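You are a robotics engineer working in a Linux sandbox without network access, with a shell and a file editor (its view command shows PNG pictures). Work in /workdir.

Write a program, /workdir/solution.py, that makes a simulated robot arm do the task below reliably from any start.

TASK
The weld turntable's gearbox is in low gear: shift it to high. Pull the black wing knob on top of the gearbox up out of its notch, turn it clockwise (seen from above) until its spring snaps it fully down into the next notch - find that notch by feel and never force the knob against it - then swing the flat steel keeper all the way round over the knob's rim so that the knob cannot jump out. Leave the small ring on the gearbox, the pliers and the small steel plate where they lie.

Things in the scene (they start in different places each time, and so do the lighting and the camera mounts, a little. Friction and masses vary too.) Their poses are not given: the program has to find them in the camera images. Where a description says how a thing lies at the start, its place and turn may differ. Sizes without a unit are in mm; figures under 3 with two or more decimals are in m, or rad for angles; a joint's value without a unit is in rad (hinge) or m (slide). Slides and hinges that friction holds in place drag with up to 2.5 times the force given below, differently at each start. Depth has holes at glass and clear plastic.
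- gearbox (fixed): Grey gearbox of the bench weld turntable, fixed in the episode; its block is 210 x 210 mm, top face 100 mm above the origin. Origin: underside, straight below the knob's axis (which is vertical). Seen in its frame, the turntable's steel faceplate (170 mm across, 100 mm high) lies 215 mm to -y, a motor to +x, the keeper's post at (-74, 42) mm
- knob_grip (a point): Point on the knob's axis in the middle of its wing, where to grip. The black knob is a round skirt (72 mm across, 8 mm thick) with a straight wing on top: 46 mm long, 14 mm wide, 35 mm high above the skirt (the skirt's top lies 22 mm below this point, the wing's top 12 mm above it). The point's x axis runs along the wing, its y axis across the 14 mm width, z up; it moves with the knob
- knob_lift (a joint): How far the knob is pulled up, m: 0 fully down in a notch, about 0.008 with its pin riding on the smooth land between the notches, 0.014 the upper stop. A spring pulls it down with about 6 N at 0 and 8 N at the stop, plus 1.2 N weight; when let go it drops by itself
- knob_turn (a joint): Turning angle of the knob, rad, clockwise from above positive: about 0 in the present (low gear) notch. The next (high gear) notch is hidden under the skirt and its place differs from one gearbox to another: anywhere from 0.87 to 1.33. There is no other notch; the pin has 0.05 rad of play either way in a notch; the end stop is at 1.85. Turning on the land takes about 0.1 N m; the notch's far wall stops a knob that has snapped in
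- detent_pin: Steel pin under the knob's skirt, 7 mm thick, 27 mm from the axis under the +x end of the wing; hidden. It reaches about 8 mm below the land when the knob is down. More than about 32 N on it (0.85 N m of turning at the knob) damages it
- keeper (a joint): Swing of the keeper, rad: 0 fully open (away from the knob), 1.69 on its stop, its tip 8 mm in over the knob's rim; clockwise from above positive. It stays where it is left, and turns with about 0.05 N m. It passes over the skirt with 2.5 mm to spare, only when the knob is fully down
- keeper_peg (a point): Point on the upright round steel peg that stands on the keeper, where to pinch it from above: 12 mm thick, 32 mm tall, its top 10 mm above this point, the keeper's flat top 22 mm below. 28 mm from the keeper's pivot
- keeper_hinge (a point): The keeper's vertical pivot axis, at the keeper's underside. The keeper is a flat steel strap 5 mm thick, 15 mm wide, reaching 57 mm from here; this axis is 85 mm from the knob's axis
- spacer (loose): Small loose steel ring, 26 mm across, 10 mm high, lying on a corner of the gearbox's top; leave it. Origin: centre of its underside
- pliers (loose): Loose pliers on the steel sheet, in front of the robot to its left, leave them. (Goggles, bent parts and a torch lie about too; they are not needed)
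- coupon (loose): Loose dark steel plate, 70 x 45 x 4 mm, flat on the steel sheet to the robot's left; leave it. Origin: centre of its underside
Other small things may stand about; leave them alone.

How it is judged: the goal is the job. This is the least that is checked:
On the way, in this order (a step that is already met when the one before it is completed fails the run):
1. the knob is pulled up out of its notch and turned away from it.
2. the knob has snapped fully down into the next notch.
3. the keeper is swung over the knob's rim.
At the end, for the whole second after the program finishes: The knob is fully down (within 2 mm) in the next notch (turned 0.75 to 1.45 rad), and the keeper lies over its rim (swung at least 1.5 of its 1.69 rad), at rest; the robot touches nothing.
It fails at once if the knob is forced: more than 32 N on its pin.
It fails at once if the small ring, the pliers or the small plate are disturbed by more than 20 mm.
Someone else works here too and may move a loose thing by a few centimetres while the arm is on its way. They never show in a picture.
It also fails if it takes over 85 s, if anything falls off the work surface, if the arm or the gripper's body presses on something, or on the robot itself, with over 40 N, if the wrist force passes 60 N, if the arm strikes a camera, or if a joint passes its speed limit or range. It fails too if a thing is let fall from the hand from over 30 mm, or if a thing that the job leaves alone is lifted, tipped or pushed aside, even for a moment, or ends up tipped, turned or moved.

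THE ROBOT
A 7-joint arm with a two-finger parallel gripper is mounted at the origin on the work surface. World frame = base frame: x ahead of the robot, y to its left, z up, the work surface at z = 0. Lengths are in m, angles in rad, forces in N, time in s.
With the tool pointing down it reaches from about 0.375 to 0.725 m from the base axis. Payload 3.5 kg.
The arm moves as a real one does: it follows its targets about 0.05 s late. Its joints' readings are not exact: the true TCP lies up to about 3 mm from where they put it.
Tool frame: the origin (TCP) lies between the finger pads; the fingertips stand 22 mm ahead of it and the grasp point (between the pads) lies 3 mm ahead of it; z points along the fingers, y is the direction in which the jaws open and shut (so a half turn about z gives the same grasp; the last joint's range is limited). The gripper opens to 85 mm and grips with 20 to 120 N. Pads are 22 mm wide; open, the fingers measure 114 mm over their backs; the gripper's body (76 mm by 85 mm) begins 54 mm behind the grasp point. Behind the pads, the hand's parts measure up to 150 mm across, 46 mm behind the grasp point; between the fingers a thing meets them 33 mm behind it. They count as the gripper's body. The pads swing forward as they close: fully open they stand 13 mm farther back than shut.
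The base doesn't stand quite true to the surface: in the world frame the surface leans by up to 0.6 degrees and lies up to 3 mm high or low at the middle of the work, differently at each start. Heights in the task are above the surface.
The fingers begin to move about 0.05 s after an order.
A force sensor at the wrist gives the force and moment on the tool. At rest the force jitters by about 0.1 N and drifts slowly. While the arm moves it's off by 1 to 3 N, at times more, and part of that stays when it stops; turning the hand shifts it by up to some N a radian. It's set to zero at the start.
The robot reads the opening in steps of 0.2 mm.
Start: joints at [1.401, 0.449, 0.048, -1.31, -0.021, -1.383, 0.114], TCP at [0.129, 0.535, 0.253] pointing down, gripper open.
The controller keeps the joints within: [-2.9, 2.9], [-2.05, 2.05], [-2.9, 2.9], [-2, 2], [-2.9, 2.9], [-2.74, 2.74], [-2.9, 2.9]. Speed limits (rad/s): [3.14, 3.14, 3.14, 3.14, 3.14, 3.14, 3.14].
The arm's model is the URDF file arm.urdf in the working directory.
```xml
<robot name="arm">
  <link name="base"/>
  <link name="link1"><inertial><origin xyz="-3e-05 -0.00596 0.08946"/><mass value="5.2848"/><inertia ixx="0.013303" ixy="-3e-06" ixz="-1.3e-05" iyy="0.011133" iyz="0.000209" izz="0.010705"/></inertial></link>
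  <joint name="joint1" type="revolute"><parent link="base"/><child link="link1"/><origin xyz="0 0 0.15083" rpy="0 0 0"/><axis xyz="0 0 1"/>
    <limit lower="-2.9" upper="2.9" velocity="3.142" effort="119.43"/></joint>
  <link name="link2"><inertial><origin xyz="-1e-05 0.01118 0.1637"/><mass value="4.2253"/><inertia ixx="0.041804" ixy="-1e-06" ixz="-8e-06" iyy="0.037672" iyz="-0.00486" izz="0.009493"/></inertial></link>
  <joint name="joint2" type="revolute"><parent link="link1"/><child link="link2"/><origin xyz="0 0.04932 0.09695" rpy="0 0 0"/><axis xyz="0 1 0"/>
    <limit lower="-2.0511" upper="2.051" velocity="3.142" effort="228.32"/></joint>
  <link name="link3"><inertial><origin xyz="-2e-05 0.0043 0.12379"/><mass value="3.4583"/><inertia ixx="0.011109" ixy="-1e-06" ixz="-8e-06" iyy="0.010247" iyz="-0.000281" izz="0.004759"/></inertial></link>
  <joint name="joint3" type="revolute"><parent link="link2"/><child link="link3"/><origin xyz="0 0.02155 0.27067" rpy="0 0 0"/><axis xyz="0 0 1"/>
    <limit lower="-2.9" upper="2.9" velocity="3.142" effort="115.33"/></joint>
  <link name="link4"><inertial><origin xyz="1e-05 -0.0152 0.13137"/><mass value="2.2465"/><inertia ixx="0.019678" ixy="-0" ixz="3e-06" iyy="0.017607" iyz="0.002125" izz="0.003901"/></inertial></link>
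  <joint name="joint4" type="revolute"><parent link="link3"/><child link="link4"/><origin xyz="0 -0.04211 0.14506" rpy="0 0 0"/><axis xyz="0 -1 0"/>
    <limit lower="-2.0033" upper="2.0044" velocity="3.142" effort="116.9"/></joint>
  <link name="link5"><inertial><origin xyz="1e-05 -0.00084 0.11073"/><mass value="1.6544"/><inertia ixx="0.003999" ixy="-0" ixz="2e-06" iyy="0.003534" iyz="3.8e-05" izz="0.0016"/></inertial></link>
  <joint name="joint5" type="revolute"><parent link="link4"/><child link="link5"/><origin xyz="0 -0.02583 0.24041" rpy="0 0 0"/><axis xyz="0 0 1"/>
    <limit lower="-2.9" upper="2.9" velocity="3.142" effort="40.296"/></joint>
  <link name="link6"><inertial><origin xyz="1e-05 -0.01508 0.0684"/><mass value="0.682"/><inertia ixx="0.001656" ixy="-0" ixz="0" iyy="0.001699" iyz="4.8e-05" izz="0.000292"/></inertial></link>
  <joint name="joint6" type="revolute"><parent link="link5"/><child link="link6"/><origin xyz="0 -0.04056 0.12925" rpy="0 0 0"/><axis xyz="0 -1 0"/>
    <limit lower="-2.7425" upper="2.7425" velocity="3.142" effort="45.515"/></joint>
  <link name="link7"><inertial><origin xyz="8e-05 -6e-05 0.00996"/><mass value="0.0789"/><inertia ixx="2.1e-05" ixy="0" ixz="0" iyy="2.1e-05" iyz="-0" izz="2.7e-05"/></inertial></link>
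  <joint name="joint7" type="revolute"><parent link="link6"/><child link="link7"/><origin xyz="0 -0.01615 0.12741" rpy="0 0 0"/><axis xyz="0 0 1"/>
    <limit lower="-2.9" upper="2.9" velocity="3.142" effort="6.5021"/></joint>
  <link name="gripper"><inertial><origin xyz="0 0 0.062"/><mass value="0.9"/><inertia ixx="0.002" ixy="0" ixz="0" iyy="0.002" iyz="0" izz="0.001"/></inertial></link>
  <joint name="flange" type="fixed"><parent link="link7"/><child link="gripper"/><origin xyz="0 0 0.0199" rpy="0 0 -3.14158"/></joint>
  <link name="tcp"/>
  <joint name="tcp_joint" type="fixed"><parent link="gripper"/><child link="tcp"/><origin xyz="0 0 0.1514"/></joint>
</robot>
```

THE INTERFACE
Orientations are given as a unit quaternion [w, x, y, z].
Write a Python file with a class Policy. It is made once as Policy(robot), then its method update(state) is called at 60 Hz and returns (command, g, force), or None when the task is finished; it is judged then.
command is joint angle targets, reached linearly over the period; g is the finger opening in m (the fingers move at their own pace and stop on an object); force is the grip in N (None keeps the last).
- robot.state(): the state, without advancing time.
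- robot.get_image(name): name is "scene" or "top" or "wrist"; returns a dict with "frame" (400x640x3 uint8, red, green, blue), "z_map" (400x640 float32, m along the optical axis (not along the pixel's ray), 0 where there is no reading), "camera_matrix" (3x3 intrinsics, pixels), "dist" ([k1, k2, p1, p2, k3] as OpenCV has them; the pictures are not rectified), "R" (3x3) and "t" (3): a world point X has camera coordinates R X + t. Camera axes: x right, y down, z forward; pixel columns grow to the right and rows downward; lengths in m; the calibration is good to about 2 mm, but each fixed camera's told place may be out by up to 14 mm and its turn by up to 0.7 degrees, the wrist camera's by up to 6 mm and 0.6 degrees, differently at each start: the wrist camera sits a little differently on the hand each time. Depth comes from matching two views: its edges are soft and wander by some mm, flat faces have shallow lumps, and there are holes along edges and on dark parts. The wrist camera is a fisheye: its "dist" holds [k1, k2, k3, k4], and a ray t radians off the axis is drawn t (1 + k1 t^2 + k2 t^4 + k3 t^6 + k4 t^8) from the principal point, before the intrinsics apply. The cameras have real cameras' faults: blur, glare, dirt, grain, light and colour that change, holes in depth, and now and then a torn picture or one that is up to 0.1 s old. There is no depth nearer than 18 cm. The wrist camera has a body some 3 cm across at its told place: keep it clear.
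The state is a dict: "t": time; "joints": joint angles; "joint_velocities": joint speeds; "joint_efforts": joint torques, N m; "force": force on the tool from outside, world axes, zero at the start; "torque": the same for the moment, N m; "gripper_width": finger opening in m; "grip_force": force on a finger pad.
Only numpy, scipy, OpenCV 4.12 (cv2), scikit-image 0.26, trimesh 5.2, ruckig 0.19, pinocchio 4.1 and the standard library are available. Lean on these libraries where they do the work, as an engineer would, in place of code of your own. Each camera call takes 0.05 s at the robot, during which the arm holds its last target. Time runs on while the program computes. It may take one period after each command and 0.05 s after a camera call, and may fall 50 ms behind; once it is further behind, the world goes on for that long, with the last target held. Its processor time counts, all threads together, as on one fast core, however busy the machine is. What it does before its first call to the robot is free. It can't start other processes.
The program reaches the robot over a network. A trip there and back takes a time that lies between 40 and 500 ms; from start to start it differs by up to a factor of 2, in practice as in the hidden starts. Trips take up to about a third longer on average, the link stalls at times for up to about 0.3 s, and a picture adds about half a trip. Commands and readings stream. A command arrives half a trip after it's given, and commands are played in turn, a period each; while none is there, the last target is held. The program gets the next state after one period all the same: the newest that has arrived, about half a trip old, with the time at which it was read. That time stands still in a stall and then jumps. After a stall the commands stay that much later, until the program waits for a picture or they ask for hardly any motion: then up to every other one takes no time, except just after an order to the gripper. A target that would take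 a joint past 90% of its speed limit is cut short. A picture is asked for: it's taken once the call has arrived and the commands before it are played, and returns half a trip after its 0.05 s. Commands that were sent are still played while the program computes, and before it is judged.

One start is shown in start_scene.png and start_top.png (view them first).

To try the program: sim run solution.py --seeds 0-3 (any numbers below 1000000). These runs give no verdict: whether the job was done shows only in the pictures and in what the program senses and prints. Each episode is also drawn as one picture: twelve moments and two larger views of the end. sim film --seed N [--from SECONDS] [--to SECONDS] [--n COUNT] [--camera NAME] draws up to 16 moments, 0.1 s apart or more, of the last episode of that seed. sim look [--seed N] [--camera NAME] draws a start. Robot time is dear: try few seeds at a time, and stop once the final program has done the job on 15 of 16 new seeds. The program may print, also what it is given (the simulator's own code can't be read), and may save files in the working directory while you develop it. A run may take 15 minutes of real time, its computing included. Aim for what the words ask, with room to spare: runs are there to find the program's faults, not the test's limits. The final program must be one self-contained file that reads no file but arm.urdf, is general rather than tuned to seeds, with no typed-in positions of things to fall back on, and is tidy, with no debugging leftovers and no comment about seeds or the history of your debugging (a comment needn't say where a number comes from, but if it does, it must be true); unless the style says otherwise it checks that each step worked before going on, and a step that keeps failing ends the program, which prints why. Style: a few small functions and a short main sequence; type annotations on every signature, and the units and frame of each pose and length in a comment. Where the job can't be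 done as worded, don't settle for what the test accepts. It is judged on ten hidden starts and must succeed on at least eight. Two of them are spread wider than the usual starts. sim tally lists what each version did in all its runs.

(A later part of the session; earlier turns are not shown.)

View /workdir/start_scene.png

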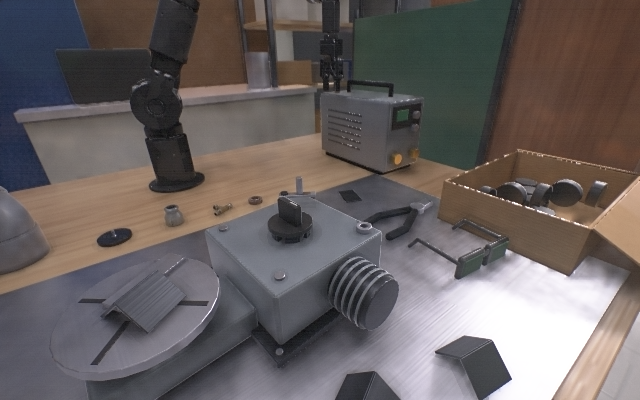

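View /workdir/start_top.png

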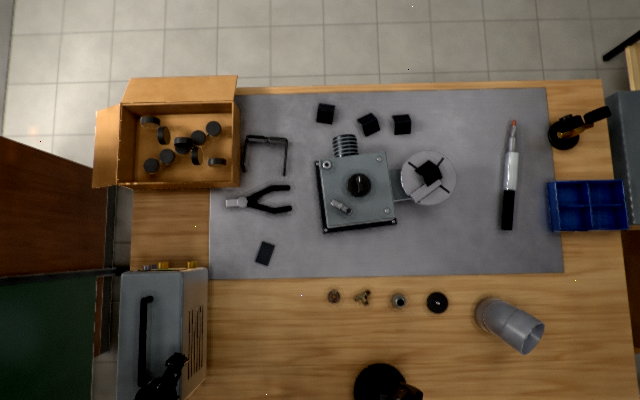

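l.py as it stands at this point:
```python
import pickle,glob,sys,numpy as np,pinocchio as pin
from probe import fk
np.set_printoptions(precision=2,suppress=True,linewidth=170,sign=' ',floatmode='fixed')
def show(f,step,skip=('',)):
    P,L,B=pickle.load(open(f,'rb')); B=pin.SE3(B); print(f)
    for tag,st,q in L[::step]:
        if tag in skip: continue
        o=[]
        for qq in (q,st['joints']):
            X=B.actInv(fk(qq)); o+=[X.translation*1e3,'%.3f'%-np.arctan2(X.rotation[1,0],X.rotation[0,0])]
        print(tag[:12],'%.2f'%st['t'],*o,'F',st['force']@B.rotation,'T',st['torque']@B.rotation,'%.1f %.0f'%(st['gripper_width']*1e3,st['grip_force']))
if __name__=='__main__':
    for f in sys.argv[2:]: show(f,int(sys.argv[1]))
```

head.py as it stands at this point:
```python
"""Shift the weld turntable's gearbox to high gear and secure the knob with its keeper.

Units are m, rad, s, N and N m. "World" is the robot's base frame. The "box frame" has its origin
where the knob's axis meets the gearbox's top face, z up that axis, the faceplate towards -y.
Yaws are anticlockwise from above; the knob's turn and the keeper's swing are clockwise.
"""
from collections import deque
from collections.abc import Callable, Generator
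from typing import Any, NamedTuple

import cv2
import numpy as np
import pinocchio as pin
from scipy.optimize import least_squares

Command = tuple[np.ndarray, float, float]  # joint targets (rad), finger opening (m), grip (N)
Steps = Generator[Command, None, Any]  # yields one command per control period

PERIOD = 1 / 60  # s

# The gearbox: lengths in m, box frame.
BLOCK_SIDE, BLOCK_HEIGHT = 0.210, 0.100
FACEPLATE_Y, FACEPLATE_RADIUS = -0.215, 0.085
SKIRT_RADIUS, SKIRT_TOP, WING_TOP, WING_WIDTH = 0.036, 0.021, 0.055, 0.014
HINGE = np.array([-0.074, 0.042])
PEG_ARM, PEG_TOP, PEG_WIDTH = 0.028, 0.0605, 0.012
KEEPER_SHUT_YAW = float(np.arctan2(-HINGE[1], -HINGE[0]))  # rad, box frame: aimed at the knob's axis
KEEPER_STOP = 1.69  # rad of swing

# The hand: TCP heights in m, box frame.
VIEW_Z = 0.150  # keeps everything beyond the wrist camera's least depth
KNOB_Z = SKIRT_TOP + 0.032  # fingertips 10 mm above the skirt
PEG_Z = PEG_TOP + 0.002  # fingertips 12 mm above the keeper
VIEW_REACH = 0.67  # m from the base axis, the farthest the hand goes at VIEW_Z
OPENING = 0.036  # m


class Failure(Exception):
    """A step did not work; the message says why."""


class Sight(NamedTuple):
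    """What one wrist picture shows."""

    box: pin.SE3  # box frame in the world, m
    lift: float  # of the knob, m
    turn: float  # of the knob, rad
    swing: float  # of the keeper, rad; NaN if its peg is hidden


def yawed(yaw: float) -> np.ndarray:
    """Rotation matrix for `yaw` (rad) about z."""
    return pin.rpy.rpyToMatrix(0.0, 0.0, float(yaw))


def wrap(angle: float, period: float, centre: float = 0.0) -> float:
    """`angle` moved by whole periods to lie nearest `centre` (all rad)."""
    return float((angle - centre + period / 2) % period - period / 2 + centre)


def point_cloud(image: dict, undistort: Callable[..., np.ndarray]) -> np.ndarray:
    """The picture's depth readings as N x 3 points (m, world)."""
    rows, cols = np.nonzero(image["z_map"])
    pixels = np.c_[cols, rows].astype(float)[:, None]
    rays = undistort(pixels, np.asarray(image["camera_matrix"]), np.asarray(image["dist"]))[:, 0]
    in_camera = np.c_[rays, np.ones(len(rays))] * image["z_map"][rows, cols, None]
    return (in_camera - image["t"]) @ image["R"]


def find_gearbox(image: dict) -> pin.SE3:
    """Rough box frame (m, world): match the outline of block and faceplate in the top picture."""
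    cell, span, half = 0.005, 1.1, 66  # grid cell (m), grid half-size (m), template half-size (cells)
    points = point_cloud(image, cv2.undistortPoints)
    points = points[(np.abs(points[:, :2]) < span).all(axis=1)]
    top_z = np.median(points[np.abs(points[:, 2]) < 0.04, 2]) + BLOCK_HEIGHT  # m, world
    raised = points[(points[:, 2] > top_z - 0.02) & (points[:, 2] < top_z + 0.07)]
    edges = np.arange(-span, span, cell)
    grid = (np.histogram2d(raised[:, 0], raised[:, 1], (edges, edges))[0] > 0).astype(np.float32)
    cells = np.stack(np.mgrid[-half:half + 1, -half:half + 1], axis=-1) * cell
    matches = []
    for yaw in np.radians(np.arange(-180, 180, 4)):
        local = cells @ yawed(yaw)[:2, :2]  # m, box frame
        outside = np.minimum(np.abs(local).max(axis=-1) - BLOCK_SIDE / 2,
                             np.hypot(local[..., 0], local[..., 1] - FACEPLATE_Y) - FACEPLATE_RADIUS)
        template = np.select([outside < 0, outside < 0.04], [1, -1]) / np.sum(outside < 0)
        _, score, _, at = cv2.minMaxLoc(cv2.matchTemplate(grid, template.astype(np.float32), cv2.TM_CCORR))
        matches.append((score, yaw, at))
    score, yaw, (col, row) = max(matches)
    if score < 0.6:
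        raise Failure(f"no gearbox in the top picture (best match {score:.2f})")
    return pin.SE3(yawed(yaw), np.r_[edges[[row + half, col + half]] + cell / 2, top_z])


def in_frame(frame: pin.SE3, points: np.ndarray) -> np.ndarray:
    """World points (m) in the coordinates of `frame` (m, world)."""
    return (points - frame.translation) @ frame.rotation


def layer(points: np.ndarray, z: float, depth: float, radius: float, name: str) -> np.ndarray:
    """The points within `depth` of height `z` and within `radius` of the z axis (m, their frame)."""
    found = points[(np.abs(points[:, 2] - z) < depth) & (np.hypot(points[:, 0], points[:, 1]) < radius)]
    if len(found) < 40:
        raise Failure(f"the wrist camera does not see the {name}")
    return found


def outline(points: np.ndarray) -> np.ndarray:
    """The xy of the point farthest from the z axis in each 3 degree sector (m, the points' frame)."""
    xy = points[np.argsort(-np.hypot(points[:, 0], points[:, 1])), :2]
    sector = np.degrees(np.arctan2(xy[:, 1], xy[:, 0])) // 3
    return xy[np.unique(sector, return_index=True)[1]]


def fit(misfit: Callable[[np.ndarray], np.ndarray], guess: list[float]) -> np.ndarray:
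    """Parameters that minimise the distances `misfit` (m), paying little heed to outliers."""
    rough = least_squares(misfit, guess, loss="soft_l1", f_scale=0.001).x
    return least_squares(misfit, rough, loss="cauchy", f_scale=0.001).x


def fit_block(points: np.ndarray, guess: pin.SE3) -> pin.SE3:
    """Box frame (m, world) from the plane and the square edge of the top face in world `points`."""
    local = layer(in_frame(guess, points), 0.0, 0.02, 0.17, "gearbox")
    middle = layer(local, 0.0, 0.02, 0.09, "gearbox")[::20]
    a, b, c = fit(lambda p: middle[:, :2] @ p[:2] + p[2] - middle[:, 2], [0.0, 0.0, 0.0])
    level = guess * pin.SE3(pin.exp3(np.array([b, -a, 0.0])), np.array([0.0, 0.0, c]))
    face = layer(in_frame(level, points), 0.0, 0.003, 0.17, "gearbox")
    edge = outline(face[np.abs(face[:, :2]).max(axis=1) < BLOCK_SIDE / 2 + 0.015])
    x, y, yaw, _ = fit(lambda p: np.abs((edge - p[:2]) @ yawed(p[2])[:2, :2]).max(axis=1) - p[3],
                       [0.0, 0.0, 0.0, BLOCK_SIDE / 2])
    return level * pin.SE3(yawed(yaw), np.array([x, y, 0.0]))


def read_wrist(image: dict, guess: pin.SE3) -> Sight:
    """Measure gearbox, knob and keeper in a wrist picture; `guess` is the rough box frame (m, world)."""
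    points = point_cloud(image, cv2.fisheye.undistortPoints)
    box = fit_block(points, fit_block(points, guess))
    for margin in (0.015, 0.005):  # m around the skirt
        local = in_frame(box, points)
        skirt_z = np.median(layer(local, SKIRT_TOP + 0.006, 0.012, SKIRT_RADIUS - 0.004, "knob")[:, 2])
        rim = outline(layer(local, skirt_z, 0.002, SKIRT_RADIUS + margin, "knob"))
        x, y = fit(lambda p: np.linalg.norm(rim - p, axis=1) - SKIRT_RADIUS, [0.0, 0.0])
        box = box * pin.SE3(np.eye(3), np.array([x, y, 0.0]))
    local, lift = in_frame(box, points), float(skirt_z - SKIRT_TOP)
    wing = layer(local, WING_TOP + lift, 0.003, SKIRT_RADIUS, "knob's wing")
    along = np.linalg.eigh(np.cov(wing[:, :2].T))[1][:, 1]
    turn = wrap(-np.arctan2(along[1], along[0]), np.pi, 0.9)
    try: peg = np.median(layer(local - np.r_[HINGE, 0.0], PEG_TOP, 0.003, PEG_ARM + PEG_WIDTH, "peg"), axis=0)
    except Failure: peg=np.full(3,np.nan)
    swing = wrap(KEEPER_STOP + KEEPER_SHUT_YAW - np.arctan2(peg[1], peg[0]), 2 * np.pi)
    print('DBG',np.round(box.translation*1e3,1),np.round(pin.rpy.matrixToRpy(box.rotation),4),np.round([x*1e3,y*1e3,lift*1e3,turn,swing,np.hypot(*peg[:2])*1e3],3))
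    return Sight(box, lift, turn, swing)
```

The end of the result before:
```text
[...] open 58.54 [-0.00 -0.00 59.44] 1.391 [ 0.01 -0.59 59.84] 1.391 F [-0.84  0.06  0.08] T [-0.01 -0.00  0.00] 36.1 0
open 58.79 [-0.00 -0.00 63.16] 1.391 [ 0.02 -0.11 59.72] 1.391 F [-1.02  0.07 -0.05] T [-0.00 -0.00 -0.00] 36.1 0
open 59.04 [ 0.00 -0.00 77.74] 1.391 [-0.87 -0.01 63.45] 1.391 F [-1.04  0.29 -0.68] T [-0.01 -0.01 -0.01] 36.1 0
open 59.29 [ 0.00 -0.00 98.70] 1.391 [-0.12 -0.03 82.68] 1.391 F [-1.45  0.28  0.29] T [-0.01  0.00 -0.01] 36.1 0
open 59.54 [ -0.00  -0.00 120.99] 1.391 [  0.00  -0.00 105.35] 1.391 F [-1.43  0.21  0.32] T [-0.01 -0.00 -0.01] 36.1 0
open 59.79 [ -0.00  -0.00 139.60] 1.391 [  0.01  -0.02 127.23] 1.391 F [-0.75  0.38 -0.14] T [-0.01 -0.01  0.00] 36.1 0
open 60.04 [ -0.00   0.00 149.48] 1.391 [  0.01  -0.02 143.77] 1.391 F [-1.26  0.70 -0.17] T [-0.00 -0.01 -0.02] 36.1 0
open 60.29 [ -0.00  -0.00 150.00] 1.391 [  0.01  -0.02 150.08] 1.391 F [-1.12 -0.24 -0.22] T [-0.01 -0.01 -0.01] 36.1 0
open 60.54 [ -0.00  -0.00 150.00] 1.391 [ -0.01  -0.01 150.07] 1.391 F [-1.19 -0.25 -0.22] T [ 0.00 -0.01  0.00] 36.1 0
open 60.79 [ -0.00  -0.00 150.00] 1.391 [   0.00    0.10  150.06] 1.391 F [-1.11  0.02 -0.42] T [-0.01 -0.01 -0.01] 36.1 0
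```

```bash
cd /workdir; python - <<'E'
h=open('head.py').read()
vision=h[h.index("def yawed"):h.index("def read_wrist")]
top='''"""Shift the weld turntable's gearbox to high gear and secure the knob with its keeper.

Units are m, rad, s, N and N m. "World" is the robot's base frame. The "box frame" has its origin
where the knob's axis meets the gearbox's top face, z up that axis, the faceplate towards -y.
Yaws are anticlockwise from above; the knob's turn and the keeper's swing are clockwise.
"""
from collections import deque
from collections.abc import Callable, Generator
from typing import Any, NamedTuple

import cv2
import numpy as np
import pinocchio as pin
from scipy.optimize import least_squares

Command = tuple[np.ndarray, float, float]  # joint targets (rad), finger opening (m), grip (N)
Steps = Generator[Command, None, Any]  # yields one command per control period

PERIOD = 1 / 60  # s
LINK_DELAY = 0.8  # s allowed for a command's effect to show in the readings
TRIES = 3

# The gearbox: lengths in m, box frame.
BLOCK_SIDE, BLOCK_HEIGHT = 0.210, 0.100
FACEPLATE_Y, FACEPLATE_RADIUS = -0.215, 0.085
SKIRT_RADIUS, SKIRT_TOP, WING_TOP, WING_WIDTH = 0.036, 0.021, 0.055, 0.014
PIN_ARM, PIN_RADIUS = 0.027, 0.0035
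HINGE = np.array([-0.074, 0.042])
PEG_ARM, PEG_TOP, PEG_WIDTH = 0.028, 0.0605, 0.012
PULL = 0.012  # m of lift: between the land and the upper stop
LAND_TURN = 0.52  # rad: the pin is over the land wherever the next notch is
FIRST_NOTCH, LAST_NOTCH, NOTCH_PLAY = 0.87, 1.33, 0.05  # rad of turn
KEEPER_STOP = 1.69  # rad of swing; the keeper then points at the knob's axis
KEEPER_OPEN_YAW = float(np.arctan2(-HINGE[1], -HINGE[0])) + KEEPER_STOP  # rad, box frame

# The hand: TCP heights in m, box frame.
VIEW_Z = 0.150  # keeps the gearbox beyond the wrist camera's least depth
CLEAR_Z = 0.105  # fingertips above wing and peg
KNOB_Z = SKIRT_TOP + 0.033  # fingertips 11 mm above the skirt
PEG_Z = PEG_TOP + 0.002  # fingertips 12 mm above the keeper
VIEW_REACH = 0.68  # m from the base axis, the farthest the hand goes at VIEW_Z
WIDE_OPEN, HALF_OPEN = 0.085, 0.036  # m between the pads
KNOB_GRIP, PEG_GRIP = 30.0, 20.0  # N
FORCE_LIMIT = 30.0  # N on the hand
TORQUE_LIMIT = 0.35  # N m on the knob
FEEL_SPEED = 0.08  # rad/s of the knob: slow enough to stop within the notch despite the link's delay


class Failure(Exception):
    """A step did not work; the message says why."""


class Sight(NamedTuple):
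    """The state of the mechanism in one wrist picture."""

    lift: float  # of the knob, m
    turn: float  # of the knob, rad
    swing: float  # of the keeper, rad


# ---------------------------------------------------------------- seeing

'''
rest='''def skirt_height(points: np.ndarray) -> float:
    """Height of the skirt's top in `points` (both m, box frame)."""
    return float(np.median(layer(points, SKIRT_TOP + 0.006, 0.012, SKIRT_RADIUS - 0.004, "knob")[:, 2]))


def fit_box(points: np.ndarray, guess: pin.SE3) -> pin.SE3:
    """Box frame (m, world) in world `points`: the block's tilt and yaw, centred on the knob's skirt."""
    box = fit_block(points, fit_block(points, guess))
    for margin in (0.015, 0.005):  # m searched around the skirt
        local = in_frame(box, points)
        rim = outline(layer(local, skirt_height(local), 0.002, SKIRT_RADIUS + margin, "knob"))
        centre = fit(lambda p: np.linalg.norm(rim - p, axis=1) - SKIRT_RADIUS, [0.0, 0.0])
        box = box * pin.SE3(np.eye(3), np.r_[centre, 0.0])
    if np.sum(np.abs(np.linalg.norm(rim - centre, axis=1) - SKIRT_RADIUS) < 0.003) < 70:
        raise Failure("the wrist camera sees too little of the knob's rim")
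    return box


def read_mechanism(points: np.ndarray, guess: pin.SE3) -> Sight:
    """Measure knob and keeper in world `points` (m); `guess` is the rough box frame (m, world)."""
    local = in_frame(fit_box(points, guess), points)
    lift = skirt_height(local) - SKIRT_TOP
    wing = layer(local, WING_TOP + lift, 0.003, SKIRT_RADIUS, "knob's wing")
    along = np.linalg.eigh(np.cov(wing[:, :2].T))[1][:, 1]
    peg = np.median(layer(local - np.r_[HINGE, 0.0], PEG_TOP, 0.003, PEG_ARM + PEG_WIDTH, "peg"), axis=0)
    return Sight(lift, wrap(-np.arctan2(along[1], along[0]), np.pi, FIRST_NOTCH),
                 wrap(KEEPER_OPEN_YAW - np.arctan2(peg[1], peg[0]), 2 * np.pi))


# ---------------------------------------------------------------- moving

def hand_pose(box: pin.SE3, xy: np.ndarray, z: float, yaw: float) -> pin.SE3:
    """TCP pose (m, world) pointing down at `xy`, `z` (m) with `yaw` (rad), all in the frame `box`."""
    return box * pin.SE3(yawed(yaw) @ np.diag([1.0, -1.0, -1.0]), np.r_[xy, z])


def raised(pose: pin.SE3, height: float) -> pin.SE3:
    """`pose` (m, world) moved up by `height` (m)."""
    return pin.SE3(pose.rotation, pose.translation + [0.0, 0.0, height])


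def ramp(start: float, end: float, speed: float) -> np.ndarray:
    """One value per period from `start` to `end` at `speed` (per s)."""
    return np.linspace(start, end, int(abs(end - start) / speed / PERIOD) + 2)[1:]


class Arm:
    """Cartesian control of the arm, and its newest readings."""

    def __init__(self, robot: Any) -> None:
        self.robot = robot
        self.model = pin.buildModelFromUrdf("arm.urdf")
        self.data = self.model.createData()
        self.tcp = self.model.getFrameId("tcp")
        self.state = robot.state()
        self.joints = np.array(self.state["joints"], dtype=float)  # targets, rad
        self.opening, self.grip = WIDE_OPEN, KNOB_GRIP
        self.wrenches: deque[np.ndarray] = deque(maxlen=6)
        self.bias = np.zeros((2, 3))

    def sense(self, state: dict) -> None:
        """Take in a new state."""
        self.state = state
        self.wrenches.append(np.array([state["force"], state["torque"]]))

    def wrench(self) -> np.ndarray:
        """Smoothed force (N) and moment (N m) on the hand, as two rows in world axes."""
        return np.mean(self.wrenches, axis=0) - self.bias

    def pose_at(self, joints: np.ndarray) -> pin.SE3:
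        """TCP pose (m, world) for `joints` (rad)."""
        pin.framesForwardKinematics(self.model, self.data, np.asarray(joints, dtype=float))
        return self.data.oMf[self.tcp].copy()

    def pose(self) -> pin.SE3:
        """Measured TCP pose (m, world)."""
        return self.pose_at(self.state["joints"])

    def step(self, goal: pin.SE3, limit: float = FORCE_LIMIT) -> Command:
        """Command for the nearby TCP pose `goal` (m, world); fails if the force passes `limit` (N)."""
        if np.linalg.norm(self.wrench()[0]) > limit:
            raise Failure(f"the hand met more than {limit:.0f} N")
        joints, free = self.joints.copy(), [0, 1, 3, 4, 5, 6]  # the redundant third joint stays put
        for _ in range(3):
            error = pin.log6(self.pose_at(joints).actInv(goal)).vector
            jacobian = pin.computeFrameJacobian(self.model, self.data, joints, self.tcp)
            joints[free] += np.linalg.solve(jacobian[:, free], error)
        if (np.any(np.abs(joints) > self.model.upperPositionLimit - 0.03)
                or np.any(np.abs(joints - self.joints) > 0.8 * self.model.velocityLimit * PERIOD)):
            raise Failure("the arm cannot reach the place")
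        self.joints = joints
        return joints, self.opening, self.grip

    def wait(self, seconds: float, until: Callable[[], bool] = lambda: False) -> Steps:
        """Hold still for `seconds`; return True early once `until` has held for 0.15 s of readings."""
        since = self.state["t"]
        for _ in range(round(seconds / PERIOD)):
            yield self.joints, self.opening, self.grip
            if not until():
                since = self.state["t"]
            elif self.state["t"] - since > 0.15:
                return True
        return False

    def move(self, goal: pin.SE3, speed: float = 0.15, limit: float = FORCE_LIMIT) -> Steps:
        """Move the TCP straight to `goal` (m, world) at a mean `speed` (m/s), within `limit` (N)."""
        start = self.pose_at(self.joints)
        shift, spin = goal.translation - start.translation, pin.log3(start.rotation.T @ goal.rotation)
        seconds = max(np.linalg.norm(shift) / speed, np.linalg.norm(spin) / 1.3, 0.5)
        for share in ramp(0.0, 1.0, 1 / seconds):
            eased = share * share * (3 - 2 * share)
            pose = pin.SE3(start.rotation @ pin.exp3(eased * spin), start.translation + eased * shift)
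            yield self.step(pose, limit)

    def settle(self) -> Steps:
        """Wait until the readings show the arm at rest on its target."""
        def arrived() -> bool:
            return (np.abs(self.state["joints"] - self.joints).max() < 0.012
                    and np.abs(self.state["joint_velocities"]).max() < 0.02)

        if not (yield from self.wait(3.0, arrived)):
            raise Failure("the arm does not come to rest on its target")

    def pinch(self, goal: pin.SE3, width: float, grip: float) -> Steps:
        """Go down to TCP pose `goal` (m, world) and close with `grip` (N) on a thing of `width` (m)."""
        self.bias = self.bias + self.wrench()
        yield from self.move(goal, 0.04, limit=10.0)
        yield from self.settle()
        self.bias = self.bias + self.wrench()
        self.opening, self.grip = 0.0, grip
        if not (yield from self.wait(3.0, lambda: self.holds(width))):
            raise Failure(f"the fingers closed to {self.state['gripper_width']:.4f} m, not {width} m")

    def holds(self, width: float) -> bool:
        """Whether the fingers squeeze a thing of `width` (m)."""
        return abs(self.state["gripper_width"] - width) < 0.0025 and self.state["grip_force"] > self.grip / 2

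    def let_go(self, box: pin.SE3) -> Steps:
        """Open the fingers and rise clear of the gearbox (`box`: m, world)."""
        self.opening = HALF_OPEN
        if not (yield from self.wait(3.0, lambda: self.state["gripper_width"] > HALF_OPEN - 0.01)):
            raise Failure("the fingers do not open")
        pose = self.pose_at(self.joints)
        rise = max(CLEAR_Z - box.actInv(pose).translation[2], 0.0)  # m
        yield from self.move(raised(pose, rise), 0.07, limit=np.inf)


class HeldKnob:
    """Moves of the knob while it is in the fingers."""

    def __init__(self, arm: Arm, box: pin.SE3) -> None:
        self.arm, self.box = arm, box  # box frame: m, world
        self.xy, self.lift, self.turn = self.measured()  # the hand's target

    def measured(self) -> tuple[np.ndarray, float, float]:
        """The hand's xy (m, box frame), and the knob's lift (m) and turn (rad) that go with its pose."""
        pose = self.box.actInv(self.arm.pose())
        turn = -np.arctan2(pose.rotation[1, 0], pose.rotation[0, 0])
        return pose.translation[:2].copy(), pose.translation[2] - KNOB_Z, turn

    def load(self) -> float:
        """How hard the knob pulls the hand down (N)."""
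        return -self.arm.wrench()[0, 2]

    def step(self) -> Command:
        """Command for the present lift and turn; sideways the hand gives way to the knob's bearing."""
        force, moment = self.arm.wrench() @ self.box.rotation
        if abs(moment[2]) > TORQUE_LIMIT:
            raise Failure(f"the knob resists with {moment[2]:.2f} N m at {self.turn:.2f} rad")
        slack = self.measured()[0] + 5e-5 * force[:2]  # m, box frame
        self.xy += (slack - self.xy) * PERIOD / 0.5
        return self.arm.step(hand_pose(self.box, self.xy, KNOB_Z + self.lift, -self.turn))

    def pull_up(self) -> Steps:
        """Lift the pin clear of the land."""
        for self.lift in ramp(self.lift, PULL, 0.008):
            yield self.step()
        if not (yield from self.arm.wait(3.0, lambda: self.measured()[1] > PULL - 0.002 and self.load() > 4)):
            raise Failure("the knob did not come up with the hand")

    def turn_to(self, turn: float, speed: float) -> Steps:
        """Turn the knob to `turn` (rad) at `speed` (rad/s)."""
        for self.turn in ramp(self.turn, turn, speed):
            yield self.step()

    def follow_spring(self, floor: float) -> Steps:
        """Sink with the spring's pull; return True at the lift `floor` (m), False if the pin rests first."""
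        for _ in range(round(12.0 / PERIOD)):
            if self.measured()[1] < floor:
                return True
            if self.load() < 1.5:
                return False
            self.lift -= 8e-5 * (self.load() + 2.0) * PERIOD
            yield self.step()
        raise Failure("the knob neither sinks nor comes to rest on the land")

    def turn_to_edge(self) -> Steps:
        """Slide the pin along the land until it starts to sink or the spring pulls on the hand again."""
        recent: deque[tuple[float, float]] = deque(maxlen=round(1.5 / PERIOD))  # load (N), lift (m)
        for self.turn in ramp(self.turn, LAST_NOTCH + NOTCH_PLAY, FEEL_SPEED):
            yield self.step()
            recent.append((self.load(), self.measured()[1]))
            loads, lifts = np.transpose(recent)
            if loads[-1] - loads.min() > 4.0 or lifts.max() - lifts[-1] > 0.0006:
                return
        raise Failure("no notch was felt")

    def seek_notch(self) -> Steps:
        """Set the pin down on the land, feel for the next notch and let the pin's tip into it."""
        if (yield from self.follow_spring(0.004)):
            raise Failure("there is no land under the pin")
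        yield from self.arm.wait(LINK_DELAY)
        land = self.measured()[1]  # m of lift
        for _ in range(TRIES):
            yield from self.turn_to_edge()
            _, lift, turn = self.measured()
            sunk = np.clip(land - lift, 0.0002, PIN_RADIUS)  # m
            past_edge = np.sqrt(sunk * (2 * PIN_RADIUS - sunk))  # m, for a ball-ended pin
            yield from self.turn_to(turn + (PIN_RADIUS - past_edge) / PIN_ARM + NOTCH_PLAY, FEEL_SPEED)
            if (yield from self.follow_spring(land - 0.0025)):
                return
        raise Failure("the pin does not go down into the notch")


# ---------------------------------------------------------------- the job

def look(arm: Arm, box: pin.SE3, measure: Callable[[np.ndarray, pin.SE3], Any], side: int = 1) -> Steps:
    """Apply `measure` to a wrist picture taken from the +y or -y `side` of `box` (m, world)."""
    view = hand_pose(box, np.array([0.0, -0.015 * side]), VIEW_Z, side * (np.pi / 2 - 0.01))
    view.translation[:2] *= min(1.0, VIEW_REACH / np.linalg.norm(view.translation[:2]))
    arm.opening = WIDE_OPEN
    yield from arm.move(view, 0.25)
    yield from arm.settle()
    for _ in range(TRIES):
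        try:
            return measure(point_cloud(arm.robot.get_image("wrist"), cv2.fisheye.undistortPoints), box)
        except Failure as failure:
            reason = failure
        yield from arm.wait(0.1)
    raise reason


def locate_gearbox(arm: Arm) -> Steps:
    """Box frame (m, world): the mean of two opposite views, which cancels the camera's mounting error."""
    rough = yield from look(arm, find_gearbox(arm.robot.get_image("top")), fit_box)
    first = yield from look(arm, rough, fit_box, side=-1)
    second = yield from look(arm, rough, fit_box)
    return pin.SE3.Interpolate(first, second, 0.5)


def in_high_gear(sight: Sight) -> bool:
    """Whether the knob is seen fully down, at a turn where the next notch can be."""
    return sight.lift < 0.002 and FIRST_NOTCH - 2 * NOTCH_PLAY < sight.turn < LAST_NOTCH + 2 * NOTCH_PLAY


def keeper_shut(sight: Sight) -> bool:
    """Whether the keeper is seen on its stop, to the camera's accuracy, over the seated knob."""
    return in_high_gear(sight) and sight.swing > KEEPER_STOP - 0.12


def shift_knob(arm: Arm, box: pin.SE3, sight: Sight) -> Steps:
    """Bring the knob into the mouth of the next notch, where it snaps down when let go (`box`: m, world)."""
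    grasp = hand_pose(box, np.zeros(2), KNOB_Z + sight.lift, -sight.turn)
    arm.opening = HALF_OPEN
    yield from arm.move(raised(grasp, CLEAR_Z - KNOB_Z))
    yield from arm.pinch(grasp, WING_WIDTH, KNOB_GRIP)
    knob = HeldKnob(arm, box)
    yield from knob.pull_up()
    yield from knob.turn_to(LAND_TURN, 2 * FEEL_SPEED)
    yield from knob.seek_notch()
    print(f"Notch felt at {knob.turn:.2f} rad.")


def peg_pose(box: pin.SE3, swing: float) -> pin.SE3:
    """TCP pose that pinches the peg across the keeper at `swing` (rad); it and `box` in m, world."""
    yaw = KEEPER_OPEN_YAW - swing
    return hand_pose(box, HINGE + PEG_ARM * yawed(yaw)[:2, 0], PEG_Z, yaw)


def swing_keeper(arm: Arm, box: pin.SE3, sight: Sight) -> Steps:
    """Lead the keeper round by its peg until its stop is felt (`box`: m, world)."""
    grasp = peg_pose(box, sight.swing)
    arm.opening = HALF_OPEN
    yield from arm.move(raised(grasp, CLEAR_Z - PEG_Z))
    yield from arm.pinch(grasp, PEG_WIDTH, PEG_GRIP)
    near = max(sight.swing, KEEPER_STOP - 0.15)  # rad; slow from here on
    for swing in np.r_[ramp(sight.swing, near, 0.45), ramp(near, KEEPER_STOP + 0.25, 0.08)]:
        yield arm.step(peg_pose(box, swing))
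        force, moment = arm.wrench()
        lever = PEG_ARM * arm.pose().rotation[:, 0]  # m, world axes: hinge to peg
        if swing > near and (moment + np.cross(lever, force))[2] > 0.28:  # N m, over twice the most drag
            print(f"Keeper's stop felt at {swing:.2f} rad.")
            return
    raise Failure("the keeper's stop was not felt")


def achieve(arm: Arm, box: pin.SE3, sight: Sight, action: Callable[[Arm, pin.SE3, Sight], Steps],
            done: Callable[[Sight], bool]) -> Steps:
    """Repeat `action` until the camera shows it `done`, and return that sight (`box`: m, world)."""
    for _ in range(TRIES):
        try:
            yield from action(arm, box, sight)
        except Failure as failure:
            print(f"{action.__name__}: {failure}.")
        yield from arm.let_go(box)
        sight = yield from look(arm, box, read_mechanism)
        print(f"After {action.__name__}: knob lift {sight.lift * 1000:.1f} mm, "
              f"turn {sight.turn:.2f} rad, keeper {sight.swing:.2f} rad.")
        if done(sight):
            return sight
    raise Failure(f"{action.__name__} failed {TRIES} times")


def job(arm: Arm) -> Steps:
    """The main sequence."""
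    try:
        yield from arm.move(raised(arm.pose(), 0.09))  # m, clear of what stands by the start
        box = yield from locate_gearbox(arm)
        sight = yield from look(arm, box, read_mechanism)
        sight = yield from achieve(arm, box, sight, shift_knob, in_high_gear)
        yield from achieve(arm, box, sight, swing_keeper, keeper_shut)
        print("Done: high gear, keeper shut.")
    except Failure as failure:
        print(f"Stopped: {failure}.")


class Policy:
    """Plays the job, one command per update."""

    def __init__(self, robot: Any) -> None:
        self.arm = Arm(robot)
        self.steps = job(self.arm)

    def update(self, state: dict) -> Command | None:
        """The next command, or None when the job is over."""
        self.arm.sense(state)
        return next(self.steps, None)
'''
vision=vision.replace("raised = points[","high = points[").replace("raised[:, 0], raised[:, 1]","high[:, 0], high[:, 1]")
open('solution.py','w').write(top+vision+rest)
E
cat > tail.py <<'E'

import pickle,time
_P=Policy
class Rec:
    def __init__(s,r): s.r=r; s.pics=[]
    def state(s): return s.r.state()
    def get_image(s,n):
        im=s.r.get_image(n); s.pics.append((n,im)); return im
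class Policy(_P):
    def __init__(s,r): super().__init__(Rec(r)); s.log=[]; s.B=np.eye(4)
    def update(s,st):
        c=super().update(st); g=s.steps; names=[]
        if c is not None:
            b=g.gi_frame.f_locals.get('box')
            if b is not None: s.B=b.homogeneous
            while g is not None: names.append(g.gi_code.co_name); g=g.gi_yieldfrom
        tag=names[-1] if ('shift_knob' in names or 'swing_keeper' in names or 'let_go' in names) else ''
        s.log.append((tag,st,s.arm.joints.copy()))
        if c is None:
            f=f'data/r_{time.time():.3f}.pk'; print(f,s.B[:3,3].round(3),np.arctan2(s.B[1,0],s.B[0,0]).round(2)); pickle.dump((s.arm.robot.pics,s.log,s.B),open(f,'wb'))
        return c
E
cat solution.py tail.py > dev.py; sim run dev.py --seeds 2-4;  python l.py 20 $(ls data/r_*|head -1)
```

```text
seed 2: ran (7.29 s, 0.27 s of it while the program computed)
  peaks (forces smoothed over 0.04 s; joint_speed as a share of its limit): {'wrist_N': 1.31, 'joint_speed': 0.6}
  printed:
    Stopped: the arm cannot reach the place.
    data/r_1799216207.401.pk [0. 0. 0.] 0.0
seed 3: ran (60.88 s, 0.78 s of it while the program computed)
  peaks (forces smoothed over 0.04 s; joint_speed as a share of its limit): {'wrist_N': 14.07, 'joint_speed': 0.74}
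  printed:
    shift_knob: the knob did not come up with the hand.
    After shift_knob: knob lift 0.6 mm, turn 0.00 rad, keeper 0.19 rad.
    Notch felt at 1.07 rad.
    After shift_knob: knob lift 0.5 mm, turn 1.07 rad, keeper 0.14 rad.
    Keeper's stop felt at 1.77 rad.
    After swing_keeper: knob lift 0.6 mm, turn 1.08 rad, keeper 1.63 rad.
    Done: high gear, keeper shut.
    data/r_1799216306.934.pk [0.547 0.001 0.102] 0.12
seed 4: ran (6.81 s, 0.35 s of it while the program computed)
  peaks (forces smoothed over 0.04 s; joint_speed as a share of its limit): {'wrist_N': 1.25, 'joint_speed': 0.59}
  printed:
    Stopped: the arm cannot reach the place.
    data/r_1799216204.936.pk [0. 0. 0.] 0.0
seed 2 drawn, picture: /workdir/pics/film_9_2.png
seed 3 drawn, picture: /workdir/pics/film_9_3.png
seed 4 drawn, picture: /workdir/pics/film_9_4.png
3 run
data/r_1799216204.936.pk
```

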